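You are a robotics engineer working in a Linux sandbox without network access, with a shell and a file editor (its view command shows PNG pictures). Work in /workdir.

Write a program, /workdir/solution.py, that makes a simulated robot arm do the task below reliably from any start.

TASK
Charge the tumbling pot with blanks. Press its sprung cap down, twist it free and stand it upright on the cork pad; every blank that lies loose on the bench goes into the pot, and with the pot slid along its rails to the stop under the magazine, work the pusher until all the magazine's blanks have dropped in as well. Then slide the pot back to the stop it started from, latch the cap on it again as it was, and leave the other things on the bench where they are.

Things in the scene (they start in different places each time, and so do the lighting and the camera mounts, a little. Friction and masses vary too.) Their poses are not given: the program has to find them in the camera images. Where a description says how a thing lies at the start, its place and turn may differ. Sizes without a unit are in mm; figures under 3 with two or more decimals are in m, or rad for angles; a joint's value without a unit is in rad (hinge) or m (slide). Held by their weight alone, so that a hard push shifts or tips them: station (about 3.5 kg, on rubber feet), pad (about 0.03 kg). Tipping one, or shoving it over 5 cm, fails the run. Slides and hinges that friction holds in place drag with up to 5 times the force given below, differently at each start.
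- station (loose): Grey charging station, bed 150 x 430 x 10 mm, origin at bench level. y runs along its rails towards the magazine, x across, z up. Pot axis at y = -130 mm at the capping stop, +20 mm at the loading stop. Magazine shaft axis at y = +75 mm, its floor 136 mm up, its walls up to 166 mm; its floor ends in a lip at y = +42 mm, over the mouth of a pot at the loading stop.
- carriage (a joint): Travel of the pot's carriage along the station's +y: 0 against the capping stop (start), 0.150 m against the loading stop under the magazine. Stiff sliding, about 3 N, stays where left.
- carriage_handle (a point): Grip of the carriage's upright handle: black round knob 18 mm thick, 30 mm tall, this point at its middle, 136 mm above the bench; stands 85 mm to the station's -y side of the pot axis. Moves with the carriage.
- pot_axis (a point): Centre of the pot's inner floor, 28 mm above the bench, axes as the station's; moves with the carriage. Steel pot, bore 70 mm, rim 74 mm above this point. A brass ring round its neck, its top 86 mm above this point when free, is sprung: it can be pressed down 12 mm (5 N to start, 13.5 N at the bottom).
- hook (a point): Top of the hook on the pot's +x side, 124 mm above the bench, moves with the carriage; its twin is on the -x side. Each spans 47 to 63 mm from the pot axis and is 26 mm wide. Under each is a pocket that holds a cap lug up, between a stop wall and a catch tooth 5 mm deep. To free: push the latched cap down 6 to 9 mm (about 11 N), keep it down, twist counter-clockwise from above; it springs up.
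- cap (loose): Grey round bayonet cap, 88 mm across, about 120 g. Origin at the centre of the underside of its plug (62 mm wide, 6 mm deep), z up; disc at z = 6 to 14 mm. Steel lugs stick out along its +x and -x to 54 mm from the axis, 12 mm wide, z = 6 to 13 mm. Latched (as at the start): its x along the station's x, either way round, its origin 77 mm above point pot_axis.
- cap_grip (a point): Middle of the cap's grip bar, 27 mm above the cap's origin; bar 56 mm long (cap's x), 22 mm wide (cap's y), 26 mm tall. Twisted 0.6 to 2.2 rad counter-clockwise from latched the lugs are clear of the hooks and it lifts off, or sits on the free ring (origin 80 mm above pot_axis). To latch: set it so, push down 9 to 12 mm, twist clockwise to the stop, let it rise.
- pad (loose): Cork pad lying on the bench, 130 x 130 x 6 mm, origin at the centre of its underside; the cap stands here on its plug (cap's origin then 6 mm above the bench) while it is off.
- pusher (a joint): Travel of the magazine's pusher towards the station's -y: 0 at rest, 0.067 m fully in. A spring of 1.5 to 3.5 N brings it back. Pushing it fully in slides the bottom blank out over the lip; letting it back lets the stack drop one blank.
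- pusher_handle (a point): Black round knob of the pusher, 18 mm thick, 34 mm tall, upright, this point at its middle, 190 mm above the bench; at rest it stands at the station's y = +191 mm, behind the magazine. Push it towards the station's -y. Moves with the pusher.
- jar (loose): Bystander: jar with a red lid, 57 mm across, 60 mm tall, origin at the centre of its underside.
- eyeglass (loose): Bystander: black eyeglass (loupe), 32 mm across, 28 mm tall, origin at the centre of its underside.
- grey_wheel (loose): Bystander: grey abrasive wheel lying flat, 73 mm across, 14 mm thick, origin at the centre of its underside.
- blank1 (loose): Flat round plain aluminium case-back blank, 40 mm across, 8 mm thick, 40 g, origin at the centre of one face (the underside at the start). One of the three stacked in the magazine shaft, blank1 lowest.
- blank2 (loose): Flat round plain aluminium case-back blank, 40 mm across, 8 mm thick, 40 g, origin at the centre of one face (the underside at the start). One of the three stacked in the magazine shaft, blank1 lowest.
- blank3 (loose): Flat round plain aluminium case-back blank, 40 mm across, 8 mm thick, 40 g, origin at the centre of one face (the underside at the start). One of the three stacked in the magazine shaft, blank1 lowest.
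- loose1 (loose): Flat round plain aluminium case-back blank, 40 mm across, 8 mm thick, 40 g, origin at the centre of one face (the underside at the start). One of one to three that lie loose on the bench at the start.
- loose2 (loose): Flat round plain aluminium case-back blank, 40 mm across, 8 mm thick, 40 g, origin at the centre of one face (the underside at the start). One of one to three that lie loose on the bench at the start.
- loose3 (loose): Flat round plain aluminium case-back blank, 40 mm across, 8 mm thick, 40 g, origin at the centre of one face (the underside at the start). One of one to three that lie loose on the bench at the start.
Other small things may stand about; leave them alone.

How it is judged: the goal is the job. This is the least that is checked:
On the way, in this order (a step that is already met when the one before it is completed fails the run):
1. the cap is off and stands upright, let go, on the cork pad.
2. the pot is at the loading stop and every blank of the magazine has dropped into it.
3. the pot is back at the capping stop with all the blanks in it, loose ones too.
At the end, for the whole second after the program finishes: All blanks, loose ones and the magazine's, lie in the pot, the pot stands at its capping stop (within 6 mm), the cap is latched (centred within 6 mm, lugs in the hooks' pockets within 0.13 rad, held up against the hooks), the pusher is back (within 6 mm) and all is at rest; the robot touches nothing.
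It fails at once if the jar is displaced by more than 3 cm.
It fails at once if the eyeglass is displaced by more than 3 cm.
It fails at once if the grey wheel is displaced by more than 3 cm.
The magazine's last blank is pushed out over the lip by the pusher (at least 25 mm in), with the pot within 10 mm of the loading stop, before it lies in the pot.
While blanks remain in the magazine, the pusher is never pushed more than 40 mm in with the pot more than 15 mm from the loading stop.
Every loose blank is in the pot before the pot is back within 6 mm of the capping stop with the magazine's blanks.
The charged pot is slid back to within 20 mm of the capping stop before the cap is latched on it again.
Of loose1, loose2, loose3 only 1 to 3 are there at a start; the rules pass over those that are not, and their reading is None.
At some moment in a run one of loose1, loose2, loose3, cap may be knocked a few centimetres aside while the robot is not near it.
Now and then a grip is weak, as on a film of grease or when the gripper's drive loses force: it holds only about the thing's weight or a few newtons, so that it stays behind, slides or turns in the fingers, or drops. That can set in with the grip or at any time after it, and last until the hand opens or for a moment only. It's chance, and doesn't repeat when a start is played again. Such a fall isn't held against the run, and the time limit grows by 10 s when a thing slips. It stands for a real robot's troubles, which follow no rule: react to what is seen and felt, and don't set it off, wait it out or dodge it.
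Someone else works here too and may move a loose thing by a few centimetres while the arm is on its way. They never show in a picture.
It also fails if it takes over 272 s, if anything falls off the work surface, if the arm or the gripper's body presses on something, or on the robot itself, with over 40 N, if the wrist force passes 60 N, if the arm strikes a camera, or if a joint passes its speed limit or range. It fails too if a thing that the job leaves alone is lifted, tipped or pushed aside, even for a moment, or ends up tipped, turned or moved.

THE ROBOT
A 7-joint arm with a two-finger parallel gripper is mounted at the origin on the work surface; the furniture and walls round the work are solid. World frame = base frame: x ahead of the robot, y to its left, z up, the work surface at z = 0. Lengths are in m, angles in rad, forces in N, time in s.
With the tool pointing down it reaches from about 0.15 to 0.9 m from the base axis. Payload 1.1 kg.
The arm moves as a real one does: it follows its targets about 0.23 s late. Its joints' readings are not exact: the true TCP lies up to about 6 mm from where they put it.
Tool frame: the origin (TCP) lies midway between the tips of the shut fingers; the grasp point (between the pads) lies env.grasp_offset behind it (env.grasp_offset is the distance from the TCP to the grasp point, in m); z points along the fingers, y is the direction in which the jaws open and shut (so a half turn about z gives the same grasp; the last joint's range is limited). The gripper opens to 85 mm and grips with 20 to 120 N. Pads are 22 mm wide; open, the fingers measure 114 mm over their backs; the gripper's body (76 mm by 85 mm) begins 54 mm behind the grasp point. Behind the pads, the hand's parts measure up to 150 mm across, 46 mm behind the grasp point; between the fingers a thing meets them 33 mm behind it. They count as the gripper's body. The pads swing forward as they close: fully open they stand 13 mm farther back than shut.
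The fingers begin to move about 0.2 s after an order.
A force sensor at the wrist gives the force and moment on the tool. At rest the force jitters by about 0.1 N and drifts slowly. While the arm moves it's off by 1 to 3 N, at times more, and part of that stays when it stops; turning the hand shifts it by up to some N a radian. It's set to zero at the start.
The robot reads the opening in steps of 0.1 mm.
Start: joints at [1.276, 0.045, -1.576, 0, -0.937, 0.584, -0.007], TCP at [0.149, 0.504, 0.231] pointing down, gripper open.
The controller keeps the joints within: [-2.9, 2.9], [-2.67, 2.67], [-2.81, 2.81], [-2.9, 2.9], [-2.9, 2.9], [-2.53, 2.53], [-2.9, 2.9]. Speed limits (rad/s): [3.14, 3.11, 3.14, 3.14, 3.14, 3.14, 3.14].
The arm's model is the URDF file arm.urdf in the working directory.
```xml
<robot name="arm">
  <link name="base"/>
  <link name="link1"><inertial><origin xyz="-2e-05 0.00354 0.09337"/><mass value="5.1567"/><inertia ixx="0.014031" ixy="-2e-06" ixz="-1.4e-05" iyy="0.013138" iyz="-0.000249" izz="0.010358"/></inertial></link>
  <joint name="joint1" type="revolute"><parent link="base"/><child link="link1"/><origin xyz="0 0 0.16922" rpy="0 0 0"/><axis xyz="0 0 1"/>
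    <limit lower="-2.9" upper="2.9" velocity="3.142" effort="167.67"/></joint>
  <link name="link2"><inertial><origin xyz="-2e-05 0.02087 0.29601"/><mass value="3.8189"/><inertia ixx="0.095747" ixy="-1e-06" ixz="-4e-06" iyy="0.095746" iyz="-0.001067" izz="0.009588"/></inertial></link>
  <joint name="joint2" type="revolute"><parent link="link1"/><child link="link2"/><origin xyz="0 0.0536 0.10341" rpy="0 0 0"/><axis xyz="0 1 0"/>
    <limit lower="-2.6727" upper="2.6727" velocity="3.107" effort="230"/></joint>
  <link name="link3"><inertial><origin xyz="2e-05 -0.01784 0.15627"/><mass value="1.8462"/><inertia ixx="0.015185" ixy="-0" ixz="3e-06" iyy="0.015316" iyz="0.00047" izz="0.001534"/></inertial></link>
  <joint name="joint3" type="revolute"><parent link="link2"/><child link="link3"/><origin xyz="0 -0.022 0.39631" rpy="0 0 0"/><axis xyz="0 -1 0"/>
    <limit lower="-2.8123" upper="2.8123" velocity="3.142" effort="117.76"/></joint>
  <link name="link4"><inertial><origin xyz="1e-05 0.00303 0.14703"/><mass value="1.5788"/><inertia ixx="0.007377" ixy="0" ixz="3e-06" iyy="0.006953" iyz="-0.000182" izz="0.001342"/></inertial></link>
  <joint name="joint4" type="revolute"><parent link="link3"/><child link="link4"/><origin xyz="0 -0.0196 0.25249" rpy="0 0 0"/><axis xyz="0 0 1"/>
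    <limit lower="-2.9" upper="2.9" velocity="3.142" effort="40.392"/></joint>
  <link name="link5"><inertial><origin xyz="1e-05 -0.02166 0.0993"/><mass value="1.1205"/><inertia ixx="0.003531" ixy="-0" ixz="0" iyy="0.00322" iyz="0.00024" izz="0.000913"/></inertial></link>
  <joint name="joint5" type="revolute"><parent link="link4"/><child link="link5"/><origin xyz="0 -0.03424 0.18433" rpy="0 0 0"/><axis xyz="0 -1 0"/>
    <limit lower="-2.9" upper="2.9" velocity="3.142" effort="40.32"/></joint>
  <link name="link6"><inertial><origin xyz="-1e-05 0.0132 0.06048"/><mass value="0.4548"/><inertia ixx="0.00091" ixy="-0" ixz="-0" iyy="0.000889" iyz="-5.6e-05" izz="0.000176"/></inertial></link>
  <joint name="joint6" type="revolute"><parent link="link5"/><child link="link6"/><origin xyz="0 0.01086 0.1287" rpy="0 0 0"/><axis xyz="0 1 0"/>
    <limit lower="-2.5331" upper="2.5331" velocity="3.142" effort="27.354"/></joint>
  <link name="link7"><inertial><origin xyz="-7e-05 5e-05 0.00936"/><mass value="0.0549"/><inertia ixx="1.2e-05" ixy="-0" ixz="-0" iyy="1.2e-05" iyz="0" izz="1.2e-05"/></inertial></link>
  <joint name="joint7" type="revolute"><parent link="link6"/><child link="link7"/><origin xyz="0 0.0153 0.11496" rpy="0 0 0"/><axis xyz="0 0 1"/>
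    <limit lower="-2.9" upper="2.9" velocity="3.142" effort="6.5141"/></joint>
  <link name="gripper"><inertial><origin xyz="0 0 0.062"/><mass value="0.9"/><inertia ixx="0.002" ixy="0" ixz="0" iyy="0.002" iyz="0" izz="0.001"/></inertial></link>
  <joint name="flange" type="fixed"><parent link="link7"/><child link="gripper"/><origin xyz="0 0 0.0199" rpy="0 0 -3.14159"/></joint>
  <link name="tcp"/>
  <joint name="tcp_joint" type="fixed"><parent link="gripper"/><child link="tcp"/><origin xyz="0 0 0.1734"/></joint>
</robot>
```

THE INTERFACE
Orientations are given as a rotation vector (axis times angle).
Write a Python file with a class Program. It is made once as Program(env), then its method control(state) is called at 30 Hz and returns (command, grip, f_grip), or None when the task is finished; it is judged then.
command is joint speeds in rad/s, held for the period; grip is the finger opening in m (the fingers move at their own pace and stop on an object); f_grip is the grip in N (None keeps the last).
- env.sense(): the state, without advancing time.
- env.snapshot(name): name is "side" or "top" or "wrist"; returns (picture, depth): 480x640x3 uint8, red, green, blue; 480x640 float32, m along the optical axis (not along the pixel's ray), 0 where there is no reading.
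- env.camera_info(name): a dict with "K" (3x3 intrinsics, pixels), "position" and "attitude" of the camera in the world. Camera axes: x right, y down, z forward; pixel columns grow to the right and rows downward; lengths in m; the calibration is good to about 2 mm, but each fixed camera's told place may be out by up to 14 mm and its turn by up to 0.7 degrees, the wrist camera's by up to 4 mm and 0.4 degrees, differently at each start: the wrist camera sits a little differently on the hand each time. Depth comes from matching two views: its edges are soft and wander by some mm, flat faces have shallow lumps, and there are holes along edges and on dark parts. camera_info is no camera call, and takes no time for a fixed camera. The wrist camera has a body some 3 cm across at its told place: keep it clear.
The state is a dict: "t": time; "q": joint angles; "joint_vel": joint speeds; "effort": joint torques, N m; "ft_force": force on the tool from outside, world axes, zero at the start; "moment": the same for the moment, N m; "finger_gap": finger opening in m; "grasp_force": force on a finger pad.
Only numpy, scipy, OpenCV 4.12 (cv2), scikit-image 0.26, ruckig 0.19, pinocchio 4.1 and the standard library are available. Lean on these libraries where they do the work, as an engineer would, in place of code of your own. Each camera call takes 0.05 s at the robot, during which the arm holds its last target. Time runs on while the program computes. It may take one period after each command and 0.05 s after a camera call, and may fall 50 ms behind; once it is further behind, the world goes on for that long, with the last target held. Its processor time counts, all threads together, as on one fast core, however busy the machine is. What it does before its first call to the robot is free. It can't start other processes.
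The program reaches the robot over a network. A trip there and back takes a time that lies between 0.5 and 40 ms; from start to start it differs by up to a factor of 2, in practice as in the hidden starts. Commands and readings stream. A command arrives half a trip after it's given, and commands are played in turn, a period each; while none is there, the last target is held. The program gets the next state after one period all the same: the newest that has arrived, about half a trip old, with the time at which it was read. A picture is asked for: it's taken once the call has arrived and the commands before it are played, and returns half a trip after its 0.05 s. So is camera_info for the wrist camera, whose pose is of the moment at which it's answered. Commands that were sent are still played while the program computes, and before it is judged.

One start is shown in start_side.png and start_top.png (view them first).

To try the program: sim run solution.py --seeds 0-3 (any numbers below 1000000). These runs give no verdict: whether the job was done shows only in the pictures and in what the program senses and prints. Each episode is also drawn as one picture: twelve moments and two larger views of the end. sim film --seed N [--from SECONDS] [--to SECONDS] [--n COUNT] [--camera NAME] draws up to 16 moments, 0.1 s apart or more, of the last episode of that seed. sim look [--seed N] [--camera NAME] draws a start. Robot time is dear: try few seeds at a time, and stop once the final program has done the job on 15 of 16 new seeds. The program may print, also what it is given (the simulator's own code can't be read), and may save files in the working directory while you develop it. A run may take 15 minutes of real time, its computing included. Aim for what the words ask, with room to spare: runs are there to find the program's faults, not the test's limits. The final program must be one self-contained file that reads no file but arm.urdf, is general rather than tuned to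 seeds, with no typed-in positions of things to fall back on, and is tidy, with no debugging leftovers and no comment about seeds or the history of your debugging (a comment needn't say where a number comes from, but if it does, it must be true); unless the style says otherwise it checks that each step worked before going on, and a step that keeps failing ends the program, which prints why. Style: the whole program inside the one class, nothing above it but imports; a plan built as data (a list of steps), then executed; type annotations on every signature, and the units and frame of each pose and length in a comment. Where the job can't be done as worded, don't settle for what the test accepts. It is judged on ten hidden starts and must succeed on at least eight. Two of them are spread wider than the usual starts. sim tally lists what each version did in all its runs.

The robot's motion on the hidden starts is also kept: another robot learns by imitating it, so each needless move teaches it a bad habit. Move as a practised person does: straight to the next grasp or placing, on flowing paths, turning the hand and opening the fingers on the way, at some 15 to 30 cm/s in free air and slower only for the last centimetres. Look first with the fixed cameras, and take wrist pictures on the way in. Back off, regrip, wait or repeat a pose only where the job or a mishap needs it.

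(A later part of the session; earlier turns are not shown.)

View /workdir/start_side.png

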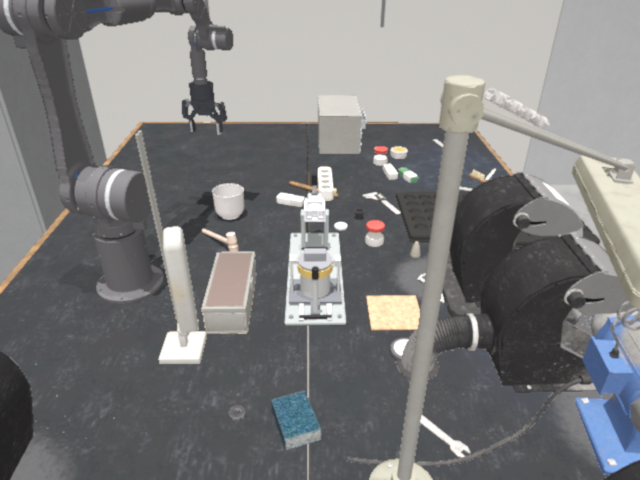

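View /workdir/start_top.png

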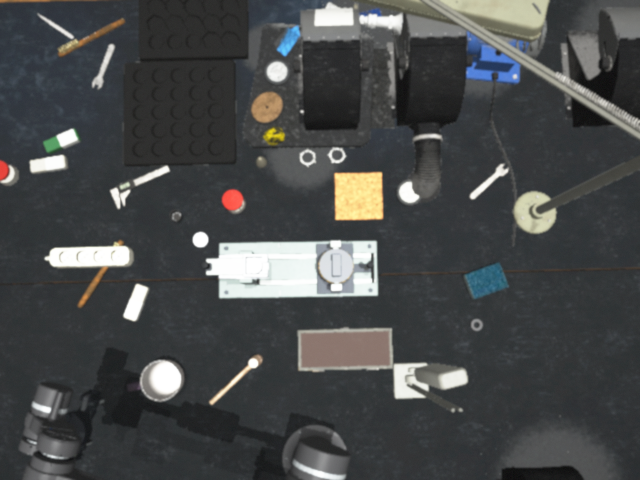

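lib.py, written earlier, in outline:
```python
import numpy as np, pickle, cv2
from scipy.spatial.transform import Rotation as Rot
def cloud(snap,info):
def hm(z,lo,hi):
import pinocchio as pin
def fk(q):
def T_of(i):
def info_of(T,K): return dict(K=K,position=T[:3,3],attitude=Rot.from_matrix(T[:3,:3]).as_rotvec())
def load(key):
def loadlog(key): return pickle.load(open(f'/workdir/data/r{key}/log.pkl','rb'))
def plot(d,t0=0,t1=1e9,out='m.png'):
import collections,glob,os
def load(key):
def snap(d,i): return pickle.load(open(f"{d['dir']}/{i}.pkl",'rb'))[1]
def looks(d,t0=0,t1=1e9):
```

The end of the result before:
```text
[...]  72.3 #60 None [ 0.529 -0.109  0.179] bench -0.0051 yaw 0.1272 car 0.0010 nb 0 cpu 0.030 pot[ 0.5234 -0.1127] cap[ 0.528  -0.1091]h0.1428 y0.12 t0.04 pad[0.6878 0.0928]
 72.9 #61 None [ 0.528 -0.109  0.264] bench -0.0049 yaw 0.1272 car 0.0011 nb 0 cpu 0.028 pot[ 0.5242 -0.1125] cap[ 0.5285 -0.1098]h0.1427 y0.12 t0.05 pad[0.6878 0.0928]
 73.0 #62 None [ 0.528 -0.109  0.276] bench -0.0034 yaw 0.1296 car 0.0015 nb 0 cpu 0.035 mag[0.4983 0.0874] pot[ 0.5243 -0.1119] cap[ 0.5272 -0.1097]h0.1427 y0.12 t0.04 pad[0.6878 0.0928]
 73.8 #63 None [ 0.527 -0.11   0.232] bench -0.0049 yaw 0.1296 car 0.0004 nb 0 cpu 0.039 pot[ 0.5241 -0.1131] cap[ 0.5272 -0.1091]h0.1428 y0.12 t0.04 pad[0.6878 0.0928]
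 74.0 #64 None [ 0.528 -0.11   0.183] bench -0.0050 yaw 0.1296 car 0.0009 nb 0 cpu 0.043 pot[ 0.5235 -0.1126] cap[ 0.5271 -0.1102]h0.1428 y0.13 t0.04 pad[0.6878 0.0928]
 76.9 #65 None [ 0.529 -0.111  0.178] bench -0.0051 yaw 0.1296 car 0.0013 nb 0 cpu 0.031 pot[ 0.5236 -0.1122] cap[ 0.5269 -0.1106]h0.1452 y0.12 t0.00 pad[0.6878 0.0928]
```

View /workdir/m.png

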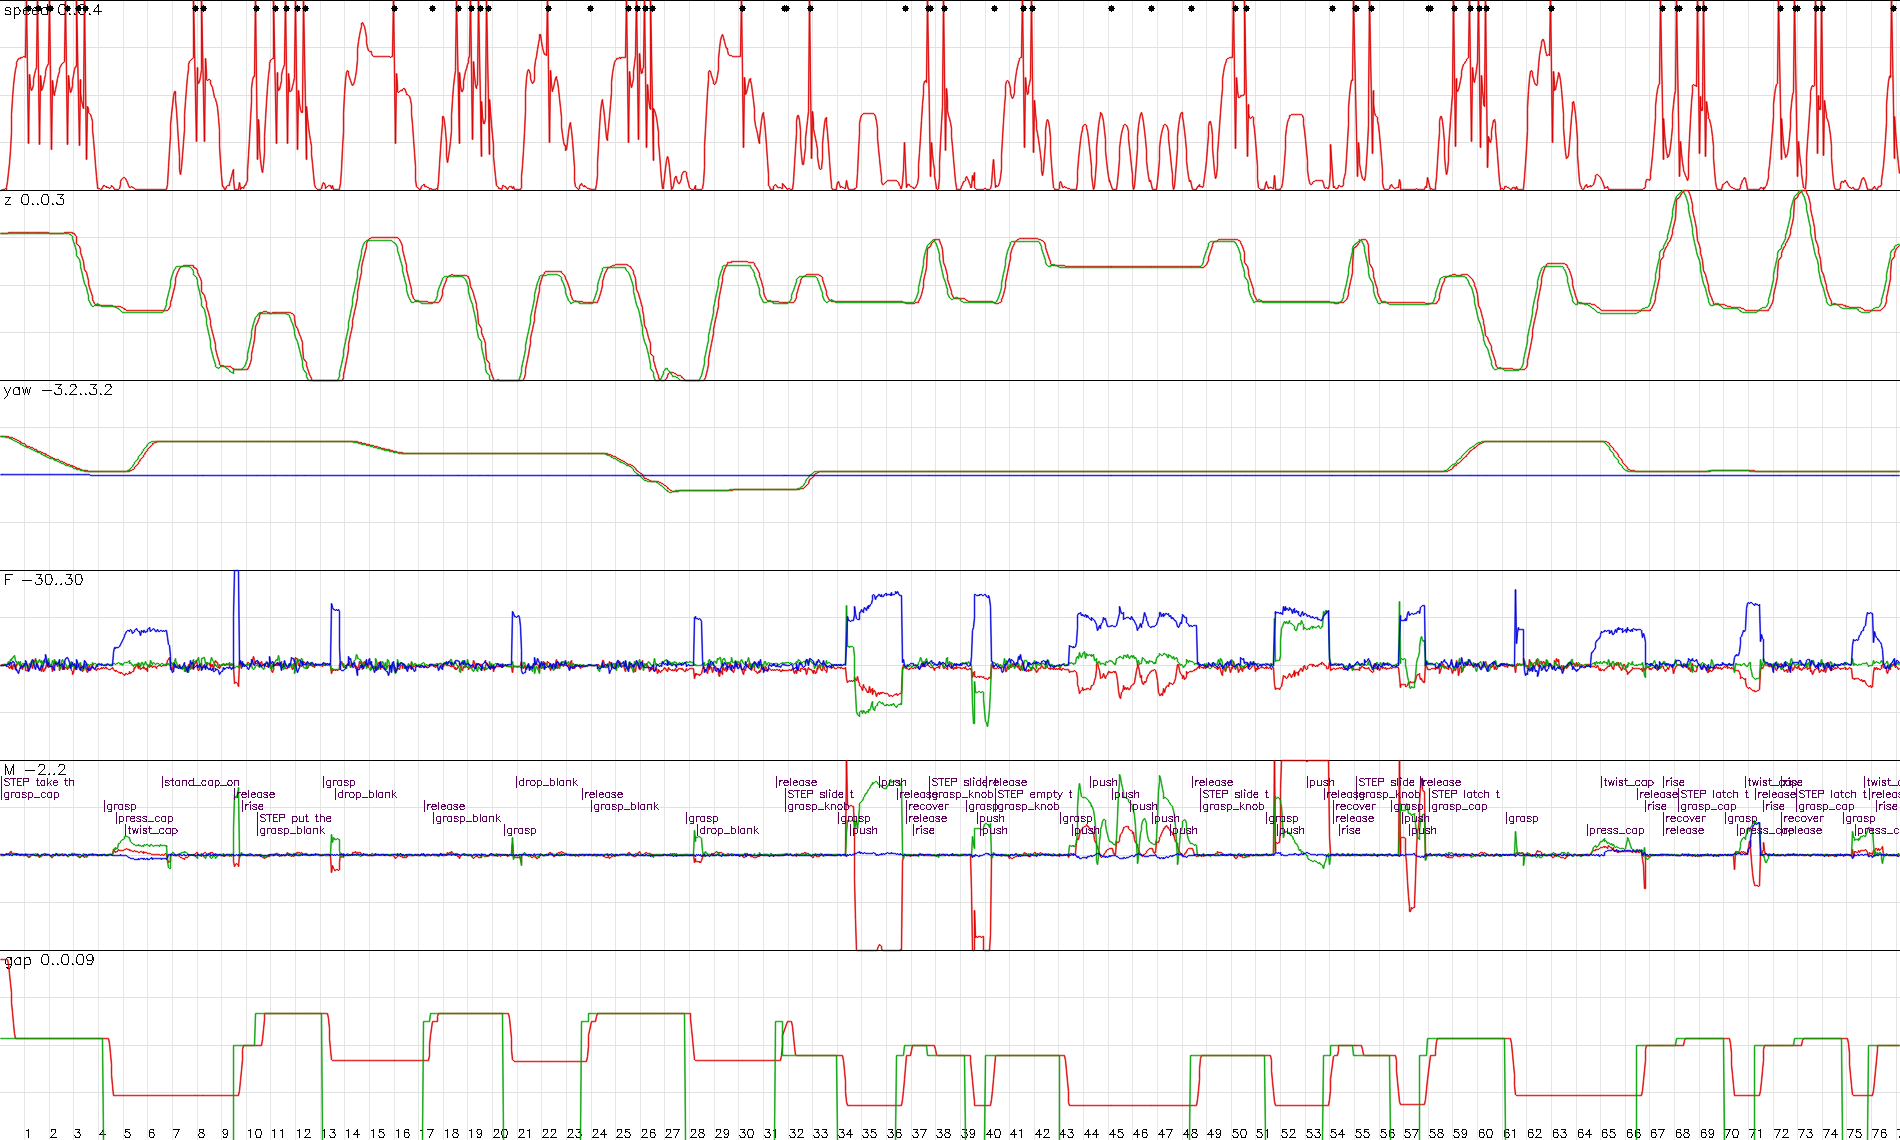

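```bash
cd /workdir; cat >> lib.py <<'E'
def trace(d,t0,t1,step=2):
    for st,R,P,c,b in [l for l in d['log'] if t0<=l[0]['t']<=t1][::step]:
        print('%.2f'%st['t'],'ref %.1f %.1f h%.1f %.3f'%(R[0]*1e3,R[1]*1e3,(R[2]-b)*1e3,R[3]),'err %.1f %.1f %.1f %.3f %.3f'%(*((P-R)[:3]*1e3),*(P-R)[3:]),'F',st['ft_force'].round(1),'M',st['moment'].round(2),'gap %.1f %.0f'%(st['finger_gap']*1e3,st['grasp_force']))
E
python -c "
from lib import *
d=load('0.3638')
for a,b in [(3.4,7),(8.5,9.9),(12.3,13.9),(33.8,37),(63.4,67.2)]: trace(d,a,b,3);print()
sheet(d,[14,16,22,28,32,39,40,41,45,47,54,55,56,65,8,9])"
```

View /workdir/m2.png

```text
3.42 ref 523.1 -113.9 h157.3 0.131 err 0.3 -0.5 22.6 0.013 -0.007 F [ 0.5 -0.   1.3] M [-0.05  0.01  0.01] gap 48.0 0
3.58 ref 523.4 -113.2 h137.9 0.126 err 0.9 -1.4 24.6 0.006 -0.005 F [-1.4  0.  -1.2] M [0.   0.   0.01] gap 48.0 0
3.67 ref 523.5 -113.4 h125.2 0.127 err 0.5 -1.1 21.3 -0.002 -0.003 F [-1.6  0.2 -1.3] M [0.   0.01 0.01] gap 48.0 0
3.77 ref 523.5 -113.4 h121.3 0.127 err 0.1 -1.0 11.1 -0.003 -0.001 F [-0.7  0.9 -0.8] M [0.   0.01 0.  ] gap 48.0 0
3.88 ref 523.5 -113.4 h123.3 0.127 err -0.5 -0.6 1.0 -0.002 0.001 F [-1.4  0.5 -1.2] M [0.   0.   0.01] gap 48.0 0
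3.98 ref 523.5 -113.4 h125.0 0.127 err -0.2 -0.3 -1.8 -0.001 0.001 F [-1.1  0.2  0.2] M [-0.01 -0.02  0.01] gap 48.0 0
4.08 ref 523.5 -113.4 h122.6 0.127 err -0.2 -0.1 0.6 -0.001 0.001 F [-1.   0.3  0.2] M [-0.   -0.01  0.02] gap 48.0 0
4.17 ref 523.5 -113.4 h120.4 0.127 err -0.0 -0.0 2.8 -0.001 0.000 F [-1.1  0.2  0.2] M [-0.01  0.01 -0.  ] gap 48.0 0
4.28 ref 523.5 -113.4 h120.3 0.127 err 0.9 -0.2 2.9 -0.001 -0.003 F [-0.9  0.2 -0.1] M [ 0.01 -0.01 -0.01] gap 48.0 0
4.38 ref 523.5 -113.4 h120.3 0.127 err 1.4 -0.3 2.7 -0.001 -0.004 F [-1.1  0.3  0.1] M [ 0. -0. -0.] gap 48.0 0
4.47 ref 523.5 -113.4 h120.3 0.127 err 1.5 -0.3 2.3 -0.000 -0.004 F [-1.3  0.1 -0.2] M [0.   0.01 0.  ] gap 40.9 0
4.58 ref 523.5 -113.4 h120.3 0.127 err 1.1 -0.2 1.6 -0.000 -0.003 F [-0.7  0.1 -0.1] M [ 0.    0.   -0.01] gap 26.0 0
4.67 ref 523.5 -113.4 h120.3 0.127 err 1.0 -0.2 1.5 -0.000 -0.002 F [-2.   0.2  5.4] M [ 0.07  0.17 -0.01] gap 20.9 62
4.78 ref 523.5 -113.4 h118.4 0.127 err 1.0 -0.2 3.4 -0.000 -0.002 F [-1.9  0.6  5.6] M [ 0.07  0.14 -0.  ] gap 20.9 62
4.88 ref 523.5 -113.4 h115.4 0.127 err 1.1 -0.2 5.9 -0.000 -0.002 F [-2.3  0.5  6.4] M [0.1  0.26 0.01] gap 20.9 62
4.97 ref 523.5 -113.4 h112.4 0.127 err 1.2 -0.2 6.7 -0.000 -0.003 F [-2.8 -0.   7.8] M [ 0.09  0.32 -0.  ] gap 20.9 63
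5.08 ref 523.5 -113.4 h111.0 0.127 err 1.1 -0.2 5.4 -0.000 -0.002 F [-3.3  0.9  9.3] M [ 0.12  0.39 -0.  ] gap 20.9 63
5.17 ref 523.5 -113.4 h111.0 0.141 err 1.1 -0.2 3.4 -0.014 -0.002 F [-3.1  0.8 10.9] M [ 0.12  0.39 -0.03] gap 20.9 63
5.28 ref 523.5 -113.4 h111.0 0.197 err 1.5 -0.3 3.0 -0.061 -0.003 F [-2.1  0.6 11. ] M [ 0.09  0.35 -0.05] gap 20.9 63
5.38 ref 523.5 -113.4 h111.0 0.298 err 2.1 -0.4 3.0 -0.125 -0.005 F [-1.9  0.  10. ] M [ 0.08  0.24 -0.06] gap 20.9 63
5.47 ref 523.5 -113.4 h111.0 0.417 err 2.4 -0.5 3.0 -0.167 -0.005 F [-1.2  0.  10.8] M [ 0.09  0.21 -0.09] gap 20.9 63
5.58 ref 523.5 -113.4 h111.0 0.537 err 2.5 -0.5 3.0 -0.183 -0.005 F [ 0.1  0.2 10.9] M [ 0.07  0.2  -0.1 ] gap 20.9 63
5.67 ref 523.5 -113.4 h111.0 0.657 err 2.5 -0.5 3.0 -0.188 -0.005 F [-0.4  0.4 10.7] M [ 0.05  0.21 -0.09] gap 20.9 63
5.78 ref 523.5 -113.4 h111.0 0.777 err 2.5 -0.5 3.0 -0.191 -0.004 F [-0.9  0.7 10.6] M [ 0.06  0.21 -0.07] gap 20.9 63
5.88 ref 523.5 -113.4 h111.0 0.897 err 2.5 -0.5 3.0 -0.191 -0.004 F [-0.8  0.1 10.8] M [ 0.05  0.22 -0.07] gap 20.9 63
5.97 ref 523.5 -113.4 h111.0 1.011 err 2.5 -0.5 3.0 -0.186 -0.003 F [-2.1 -0.3 10.5] M [ 0.03  0.22 -0.07] gap 20.9 63
6.08 ref 523.5 -113.4 h111.0 1.092 err 2.5 -0.5 3.0 -0.150 -0.002 F [ 0.2 -0.7 12. ] M [ 0.03  0.18 -0.09] gap 20.9 63
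6.17 ref 523.5 -113.4 h111.0 1.124 err 2.5 -0.5 3.0 -0.088 -0.002 F [-0.8  0.1 11.1] M [ 0.02  0.2  -0.09] gap 20.9 63
6.28 ref 523.5 -113.4 h111.0 1.127 err 2.5 -0.5 3.0 -0.036 -0.002 F [-0.5  0.3 11.2] M [ 0.01  0.2  -0.08] gap 20.9 63
6.38 ref 523.5 -113.4 h111.0 1.127 err 2.5 -0.5 3.0 -0.013 -0.001 F [-0.9  0.5 10.7] M [ 0.01  0.2  -0.07] gap 20.9 63
6.47 ref 523.5 -113.4 h111.0 1.127 err 2.5 -0.5 3.0 -0.005 -0.001 F [-0.1  0.3 10.7] M [ 0.    0.19 -0.08] gap 20.9 63
6.58 ref 523.5 -113.4 h111.3 1.127 err 2.5 -0.5 2.7 -0.002 -0.001 F [-0.5  0.5 11. ] M [ 0.    0.2  -0.09] gap 20.9 63
6.67 ref 523.5 -113.4 h115.8 1.127 err 2.5 -0.5 -1.8 -0.001 -0.001 F [-0.1  0.2 10.7] M [ 0.    0.21 -0.08] gap 20.9 63
6.78 ref 523.5 -113.4 h128.8 1.127 err 2.5 -0.5 -14.8 -0.001 -0.001 F [-0.1  0.3 10.8] M [ 0.01  0.2  -0.08] gap 20.9 63
6.88 ref 523.5 -113.4 h147.8 1.127 err 2.0 -0.4 -29.0 -0.000 -0.001 F [ 2.4 -0.3  6. ] M [-0.14 -0.28  0.01] gap 20.9 63
6.97 ref 523.5 -113.4 h166.6 1.127 err -0.5 0.2 -34.4 -0.000 0.001 F [-1.3  0.9 -1.3] M [0.01 0.03 0.01] gap 20.9 62

8.50 ref 687.5 93.6 h75.2 1.127 err -12.2 -10.3 32.3 0.003 0.002 F [ 0.5  0.5 -1.3] M [ 0.03 -0.03  0.01] gap 20.9 62
8.60 ref 688.4 94.5 h53.5 1.127 err -4.9 -2.8 35.0 0.004 0.002 F [-0.4  2.5 -1.8] M [ 0.05 -0.08 -0.  ] gap 20.9 62
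8.70 ref 688.4 94.5 h36.0 1.127 err -0.3 0.6 32.8 0.003 0.000 F [ 0.3  0.3 -2. ] M [ 0.02 -0.02  0.01] gap 20.9 62
8.80 ref 688.4 94.5 h27.1 1.127 err 2.2 1.0 23.1 0.002 -0.002 F [ 0.7 -0.5 -1.6] M [ 0.02 -0.04  0.01] gap 20.9 62
8.90 ref 688.4 94.5 h26.4 1.127 err 0.5 0.8 8.9 0.001 0.000 F [-0.8 -0.5 -3.1] M [0.02 0.01 0.01] gap 20.9 62
9.00 ref 688.4 94.5 h29.1 1.127 err -0.2 0.7 0.1 0.001 0.001 F [-0.2  0.  -2.1] M [-0.    0.   -0.01] gap 20.9 62
9.10 ref 688.4 94.5 h29.0 1.127 err 0.3 0.8 0.0 0.001 -0.000 F [-0.1  0.  -1.4] M [-0.    0.01 -0.01] gap 20.9 62
9.20 ref 688.4 94.5 h25.7 1.127 err 0.6 0.8 3.4 0.001 -0.001 F [ 0.3  0.2 -0.8] M [-0.    0.    0.01] gap 20.9 62
9.30 ref 688.4 94.5 h22.2 1.127 err 1.5 0.9 6.8 0.001 -0.002 F [ 0.4  0.6 -0.6] M [ 0.01 -0.02  0.  ] gap 20.9 62
9.40 ref 688.4 94.5 h18.9 1.127 err 1.9 1.0 8.2 0.001 -0.003 F [-0.2  0.4 -1.3] M [ 0.   -0.02  0.02] gap 20.9 62
9.50 ref 688.4 94.5 h23.7 1.127 err 1.4 0.9 0.0 0.001 -0.002 F [-0.5 -0.4 15.2] M [-0.13  0.54 -0.01] gap 20.9 64
9.60 ref 688.4 94.5 h23.7 1.127 err 1.4 0.9 -0.0 0.001 -0.002 F [-5.4 -0.6 32.3] M [-0.18  1.22  0.  ] gap 20.9 66
9.70 ref 688.4 94.5 h23.7 1.127 err 1.4 0.9 -0.0 0.001 -0.002 F [-6.8 -0.7 29.6] M [-0.24  1.42  0.01] gap 20.9 66
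9.80 ref 688.4 94.5 h23.8 1.127 err 1.2 0.9 -0.8 0.001 -0.002 F [-1.  -0.5  0.2] M [-0.    0.05  0.01] gap 33.0 0
9.90 ref 688.4 94.5 h26.2 1.127 err 1.2 0.8 -3.1 0.001 -0.002 F [-0.1 -0.2  0.5] M [ 0.   -0.01  0.01] gap 44.8 0

12.30 ref 528.8 404.2 h28.5 1.127 err 4.1 0.1 30.7 0.002 -0.004 F [0.7 0.5 1.2] M [ 0.04  0.01 -0.  ] gap 60.0 0
12.47 ref 528.4 404.4 h13.2 1.127 err 1.3 -0.3 16.9 -0.000 -0.000 F [-0.5  0.7  0.4] M [0.   0.02 0.  ] gap 60.0 0
12.57 ref 527.1 404.6 h4.5 1.127 err 1.9 -1.1 12.2 -0.001 0.001 F [0.4 0.3 0.5] M [-0.   -0.01 -0.01] gap 60.0 0
12.67 ref 527.0 404.7 h3.9 1.127 err 1.3 -0.8 3.8 -0.001 0.001 F [0.3 0.1 0.7] M [ 0.01 -0.01 -0.01] gap 60.0 0
12.77 ref 527.0 404.7 h6.6 1.127 err 0.5 -0.6 -2.0 -0.000 0.001 F [-0.7 -0.2 -0. ] M [0.   0.01 0.  ] gap 60.0 0
12.87 ref 527.0 404.7 h6.4 1.127 err 0.3 -0.3 -1.8 -0.000 0.001 F [-0.   0.2  0.2] M [0.01 0.01 0.01] gap 60.0 0
12.97 ref 527.0 404.7 h3.1 1.127 err 0.2 -0.2 1.5 -0.000 0.001 F [-0.1  0.2  0.1] M [-0.01 -0.    0.01] gap 60.0 0
13.07 ref 527.0 404.7 h1.1 1.127 err 0.3 -0.1 3.4 0.000 0.000 F [-0.1 -0.1  0.2] M [-0.01  0.   -0.  ] gap 60.0 0
13.17 ref 527.0 404.7 h1.1 1.127 err 1.4 0.8 3.5 0.000 -0.003 F [-0.2  0.5  0.5] M [0.01 0.   0.01] gap 60.0 0
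13.27 ref 527.0 404.7 h1.1 1.127 err 1.6 1.0 3.3 0.000 -0.004 F [0.1 0.5 0.1] M [-0.   -0.01  0.01] gap 60.0 0
13.37 ref 527.0 404.7 h1.1 1.127 err 1.2 0.7 2.5 0.000 -0.003 F [0.2 0.2 0.3] M [-0.   -0.01  0.  ] gap 53.0 0
13.47 ref 527.0 404.7 h1.1 1.127 err 1.0 0.5 1.8 0.000 -0.002 F [-2.7 -1.8 19.4] M [-0.36  0.43  0.01] gap 38.3 29
13.57 ref 527.0 404.7 h1.1 1.127 err 1.2 0.7 1.9 0.000 -0.003 F [-1.5 -1.4 17.5] M [-0.3   0.34  0.  ] gap 37.7 40
13.67 ref 527.0 404.7 h3.6 1.127 err 1.2 0.7 -0.5 0.000 -0.003 F [-1.4 -1.3 17.5] M [-0.3   0.33  0.  ] gap 37.7 40
13.77 ref 527.0 404.7 h13.7 1.127 err 1.2 0.7 -10.6 0.000 -0.003 F [-1.3 -1.2 16.9] M [-0.3   0.32  0.  ] gap 37.7 40
13.87 ref 527.0 404.7 h32.0 1.127 err 0.4 0.1 -27.2 0.000 -0.001 F [ 1.2  0.7 -1.7] M [ 0.03 -0.05  0.  ] gap 37.7 40

33.82 ref 534.5 -198.8 h130.9 0.127 err -0.3 0.3 -1.3 0.000 0.002 F [-0.6  0.3 -0.1] M [-0.    0.01 -0.02] gap 40.0 0
33.92 ref 534.5 -198.8 h128.0 0.127 err -0.3 0.3 1.7 0.000 0.002 F [-1.   0.2 -0. ] M [-0.01  0.   -0.01] gap 40.0 0
34.02 ref 534.5 -198.8 h127.0 0.127 err 0.4 0.0 2.7 0.000 -0.000 F [-0.9 -0.3 -0.3] M [ 0.    0.02 -0.01] gap 40.0 0
34.12 ref 534.5 -198.8 h127.0 0.127 err 1.4 -0.5 2.6 0.000 -0.003 F [-1.   0.3  0. ] M [-0.01 -0.    0.  ] gap 40.0 0
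34.22 ref 534.5 -198.8 h127.0 0.127 err 1.1 -0.4 2.1 -0.000 -0.003 F [-1.1 -0.1 -0.1] M [0.   0.01 0.  ] gap 40.0 0
34.32 ref 534.5 -198.8 h127.0 0.127 err 0.9 -0.4 1.8 -0.000 -0.003 F [-0.9 -0.1  0.1] M [-0.01  0.    0.01] gap 27.9 0
34.42 ref 534.5 -198.8 h127.0 0.127 err 0.8 0.6 1.8 -0.000 -0.003 F [-5.5  5.8 15.2] M [1.06 0.72 0.01] gap 16.5 42
34.52 ref 534.5 -198.5 h127.0 0.127 err 0.9 0.3 1.8 -0.000 -0.003 F [-5.   5.8 14. ] M [1.02 0.72 0.01] gap 16.5 41
34.62 ref 534.0 -194.5 h127.0 0.127 err 1.4 -3.7 1.8 -0.000 -0.003 F [-5.1  5.9 14.1] M [1.02 0.72 0.02] gap 16.5 41
34.72 ref 532.5 -183.1 h127.0 0.127 err 2.8 -14.9 1.7 -0.002 -0.002 F [-4.1 -3.2 18.5] M [-0.5   0.55  0.04] gap 16.5 42
34.82 ref 530.5 -167.6 h127.0 0.127 err 4.7 -28.9 1.8 -0.003 -0.003 F [ -3.7 -15.6  14.4] M [-2.37  0.56  0.05] gap 16.5 42
34.92 ref 528.5 -151.8 h127.0 0.127 err 5.3 -33.6 1.8 -0.004 -0.003 F [ -6.5 -14.9  16.7] M [-2.24  1.08  0.06] gap 16.5 42
35.02 ref 526.5 -135.9 h127.0 0.127 err 5.2 -34.1 1.9 -0.004 -0.002 F [ -8.  -15.4  16.8] M [-2.18  1.14  0.03] gap 16.5 42
35.12 ref 524.4 -120.0 h127.0 0.127 err 5.1 -34.1 1.9 -0.004 -0.001 F [ -7.1 -14.7  18.3] M [-2.2   1.24  0.05] gap 16.5 42
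35.22 ref 522.4 -104.2 h127.0 0.127 err 4.9 -33.9 1.9 -0.003 -0.001 F [ -8.8 -14.8  18.4] M [-2.24  1.34  0.03] gap 16.5 42
35.32 ref 520.4 -88.3 h127.0 0.127 err 4.8 -33.8 2.0 -0.003 0.000 F [ -6.9 -14.5  18.6] M [-2.25  1.4   0.03] gap 16.5 42
35.42 ref 518.4 -72.7 h127.0 0.127 err 4.6 -33.4 2.0 -0.003 0.001 F [ -7.5 -11.6  20.7] M [-2.27  1.49  0.04] gap 16.5 42
35.52 ref 516.8 -60.7 h127.0 0.127 err 4.0 -29.4 2.0 -0.003 0.002 F [ -8.  -14.4  21.9] M [-2.22  1.53  0.03] gap 16.5 42
35.62 ref 516.2 -56.0 h127.0 0.127 err 2.7 -20.0 2.0 -0.002 0.002 F [ -9.1 -12.8  21.5] M [-2.02  1.53  0.01] gap 16.5 42
35.72 ref 516.1 -55.6 h127.0 0.127 err 1.6 -11.7 2.0 -0.001 0.002 F [ -9.2 -11.6  22.2] M [-1.89  1.48  0.01] gap 16.5 42
35.82 ref 515.9 -54.3 h127.0 0.127 err 1.4 -9.9 2.0 -0.001 0.002 F [ -8.8 -12.2  21.7] M [-1.96  1.45  0.02] gap 16.5 42
35.92 ref 515.7 -52.3 h127.0 0.127 err 1.5 -10.7 2.0 -0.002 0.002 F [ -8.9 -12.6  22.2] M [-2.06  1.41  0.02] gap 16.5 42
36.02 ref 515.5 -50.4 h127.0 0.127 err 1.4 -10.9 2.0 -0.003 0.002 F [ -9.  -12.8  21.8] M [-2.03  1.43  0.02] gap 16.5 42
36.12 ref 515.3 -48.4 h127.0 0.127 err 1.4 -10.9 2.0 -0.003 0.002 F [-10.  -12.9  22.1] M [-2.06  1.54  0.02] gap 16.5 42
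36.22 ref 515.0 -46.4 h127.0 0.127 err 1.3 -10.9 2.0 -0.003 0.002 F [ -9.6 -12.4  22. ] M [-2.08  1.52  0.04] gap 16.5 43
36.32 ref 514.8 -44.4 h127.0 0.127 err 1.3 -10.9 2.1 -0.003 0.002 F [ -9.4 -12.8  22.3] M [-2.08  1.55  0.03] gap 16.5 43
36.42 ref 514.7 -43.7 h127.0 0.127 err 1.2 -9.6 2.0 -0.003 0.002 F [ -9.  -13.4  22.5] M [-2.08  1.57  0.01] gap 16.5 43
36.52 ref 514.7 -43.7 h127.0 0.127 err 1.0 -8.2 2.1 -0.002 0.002 F [ -9.  -12.6  21.9] M [-2.01  1.52  0.02] gap 16.5 43
36.62 ref 514.7 -43.7 h127.0 0.127 err 0.9 -7.8 2.1 -0.002 0.002 F [ -9.  -12.5  22. ] M [-2.    1.48  0.02] gap 16.5 43
36.72 ref 514.7 -43.7 h126.9 0.127 err 0.7 -3.4 -0.3 -0.002 -0.000 F [-0.7 -0.  -0.1] M [0. 0. 0.] gap 28.6 0
36.88 ref 514.7 -43.7 h126.9 0.127 err 0.6 -2.2 -0.4 -0.001 -0.000 F [-1.4 -0.6 -0. ] M [ 0.01  0.   -0.01] gap 40.0 0
36.98 ref 514.7 -43.7 h126.9 0.127 err 0.7 -1.2 -0.4 -0.000 -0.000 F [-1.1 -0.1  0.4] M [-0.02  0.01 -0.01] gap 40.0 0

63.41 ref 526.8 -110.6 h184.5 1.127 err 17.3 18.6 5.5 0.002 -0.001 F [-0.  -0.3 -1.6] M [-0.06  0.05 -0.  ] gap 20.9 62
63.51 ref 525.2 -112.7 h182.1 1.127 err 9.1 8.2 7.5 0.001 -0.001 F [-0.  -1.5 -1.2] M [-0.06  0.05 -0.01] gap 20.9 62
63.61 ref 525.2 -112.7 h172.1 1.127 err 3.8 2.5 14.9 0.000 -0.001 F [-1.1 -0.3 -0. ] M [-0.04  0.   -0.  ] gap 20.9 62
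63.71 ref 525.2 -112.7 h155.6 1.127 err 1.5 1.2 25.2 0.001 -0.000 F [-0.2  0.8  0.6] M [-0.01  0.04 -0.01] gap 20.9 62
63.81 ref 525.2 -112.7 h138.6 1.127 err 2.1 0.6 29.6 0.001 -0.001 F [0.3 1.8 0.3] M [ 0.01 -0.01 -0.  ] gap 20.9 62
63.91 ref 525.2 -112.7 h127.4 1.127 err 1.1 0.5 22.8 0.001 -0.000 F [ 0.4  0.3 -0.4] M [ 0.01 -0.02  0.  ] gap 20.9 62
64.01 ref 525.2 -112.7 h124.8 1.127 err -0.3 0.5 9.8 0.001 0.001 F [ 0.9  0.2 -2. ] M [-0.01 -0.01 -0.  ] gap 20.9 62
64.11 ref 525.2 -112.7 h127.1 1.127 err -0.8 0.4 -0.1 0.001 0.001 F [ 0.1  0.9 -1.5] M [ 0.02 -0.   -0.01] gap 20.9 62
64.21 ref 525.2 -112.7 h128.3 1.127 err -0.2 0.1 -1.8 0.000 0.001 F [-0.2 -0.1 -0.9] M [-0.   -0.01 -0.  ] gap 20.9 62
64.31 ref 525.2 -112.7 h125.6 1.127 err -0.1 -0.0 0.9 0.000 0.001 F [-0.2 -0.2 -0.8] M [ 0.    0.   -0.01] gap 20.9 62
64.41 ref 525.2 -112.7 h124.0 1.127 err 0.8 -0.3 2.6 0.000 0.000 F [-0.3  0.  -0.1] M [ 0.01  0.   -0.01] gap 20.9 62
64.51 ref 525.2 -112.7 h123.5 1.127 err 1.2 -0.4 2.8 0.000 -0.000 F [ 0.3 -0.3 -0.2] M [ 0.   -0.01 -0.  ] gap 20.9 62
64.61 ref 525.2 -112.7 h120.7 1.127 err 0.8 -0.3 4.9 0.000 -0.000 F [-0.1 -0.1  0.2] M [0.02 0.   0.01] gap 20.9 62
64.71 ref 525.2 -112.7 h117.7 1.127 err 1.3 -0.4 7.1 0.000 -0.001 F [-0.6  0.6  4.6] M [0.1  0.16 0.01] gap 20.9 62
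64.81 ref 525.2 -112.7 h114.7 1.127 err 1.4 -0.4 7.6 0.000 -0.001 F [-0.7  0.6  6.7] M [ 0.11  0.2  -0.  ] gap 20.9 62
64.91 ref 525.2 -112.7 h111.8 1.127 err 1.4 -0.4 7.3 0.000 -0.001 F [-0.8  0.6  8.3] M [0.12 0.21 0.02] gap 20.9 63
65.01 ref 525.2 -112.7 h111.0 1.127 err 1.4 -0.4 5.4 0.000 -0.001 F [-1.7  0.9  9.6] M [ 0.17  0.29 -0.01] gap 20.9 63
65.11 ref 525.2 -112.7 h111.0 1.113 err 1.4 -0.4 3.7 0.014 -0.001 F [-1.8  1.  10.6] M [ 0.17  0.32 -0.  ] gap 20.9 63
65.21 ref 525.2 -112.7 h111.0 1.057 err 1.6 -0.5 3.4 0.063 -0.001 F [-1.   0.6 11. ] M [0.18 0.3  0.07] gap 20.9 63
65.31 ref 525.2 -112.7 h111.0 0.956 err 2.0 -0.6 3.5 0.126 -0.001 F [-0.6  1.7 11. ] M [0.2  0.27 0.1 ] gap 20.9 63
65.41 ref 525.2 -112.7 h111.0 0.837 err 2.1 -0.6 3.5 0.168 -0.002 F [ 0.4  0.3 10.2] M [0.15 0.23 0.09] gap 20.9 63
65.51 ref 525.2 -112.7 h111.0 0.717 err 2.3 -0.6 3.5 0.184 -0.003 F [-1.6  1.   9.7] M [0.15 0.23 0.1 ] gap 20.9 63
65.61 ref 525.2 -112.7 h111.0 0.597 err 2.4 -0.7 3.5 0.190 -0.003 F [ 0.5  0.2 11.2] M [0.07 0.16 0.09] gap 20.9 63
65.71 ref 525.2 -112.7 h111.0 0.477 err 2.6 -0.7 3.5 0.192 -0.004 F [ 0.8  0.2 11.4] M [0.07 0.16 0.07] gap 20.9 63
65.81 ref 525.2 -112.7 h111.0 0.357 err 2.6 -0.7 3.5 0.193 -0.005 F [-0.7  0.7 11.4] M [0.08 0.13 0.08] gap 20.9 63
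65.91 ref 525.2 -112.7 h111.0 0.243 err 2.6 -0.7 3.5 0.188 -0.006 F [-0.8 -0.5 10.2] M [0.1  0.13 0.08] gap 20.9 63
66.01 ref 525.2 -112.7 h111.0 0.163 err 2.6 -0.7 3.5 0.152 -0.006 F [-0.8 -0.8 11.3] M [0.08 0.14 0.09] gap 20.9 63
66.11 ref 525.2 -112.7 h111.0 0.131 err 2.6 -0.7 3.5 0.090 -0.006 F [-3.1 -0.9 11. ] M [0.07 0.36 0.09] gap 20.9 63
66.21 ref 525.2 -112.7 h111.0 0.127 err 2.6 -0.7 3.5 0.038 -0.007 F [-1.8  0.3 10.7] M [0.07 0.19 0.09] gap 20.9 63
66.31 ref 525.2 -112.7 h111.0 0.127 err 2.6 -0.7 3.5 0.015 -0.007 F [-0.8  0.  11.2] M [0.06 0.11 0.08] gap 20.9 63
66.41 ref 525.2 -112.7 h111.0 0.127 err 2.6 -0.7 3.5 0.007 -0.007 F [-1.2 -0.  11.1] M [0.06 0.11 0.08] gap 20.9 63
66.51 ref 525.2 -112.7 h111.3 0.127 err 2.6 -0.7 3.2 0.004 -0.007 F [-1.2 -0.1 11.1] M [0.07 0.11 0.1 ] gap 20.9 63
66.61 ref 525.2 -112.7 h114.2 0.127 err 2.6 -0.7 0.3 0.003 -0.007 F [-1.3  0.1 11.1] M [0.07 0.1  0.08] gap 20.9 63
66.71 ref 525.2 -112.7 h117.7 0.127 err 2.6 -0.7 -3.2 0.002 -0.007 F [-2.2  0.9  8.6] M [-0.09  0.09 -0.01] gap 23.4 4
66.81 ref 525.2 -112.7 h119.1 0.127 err 2.5 -1.1 -4.5 0.002 -0.007 F [-1.1 -3.9  7.2] M [-0.71 -0.08  0.01] gap 37.8 4
66.91 ref 525.2 -112.7 h120.3 0.127 err 0.6 -0.7 -5.7 0.001 -0.001 F [-0.8 -0.9  0.3] M [-0.02 -0.09  0.01] gap 45.0 0
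67.01 ref 525.2 -112.7 h127.3 0.127 err -1.0 -0.3 -11.5 0.001 0.002 F [-1.1  0.   0.4] M [-0.   -0.03  0.  ] gap 45.0 0
67.11 ref 525.2 -112.7 h143.1 0.127 err -1.3 -0.3 -22.0 0.000 0.004 F [-0.9  0.3 -0.3] M [-0.  0. -0.] gap 45.0 0
```

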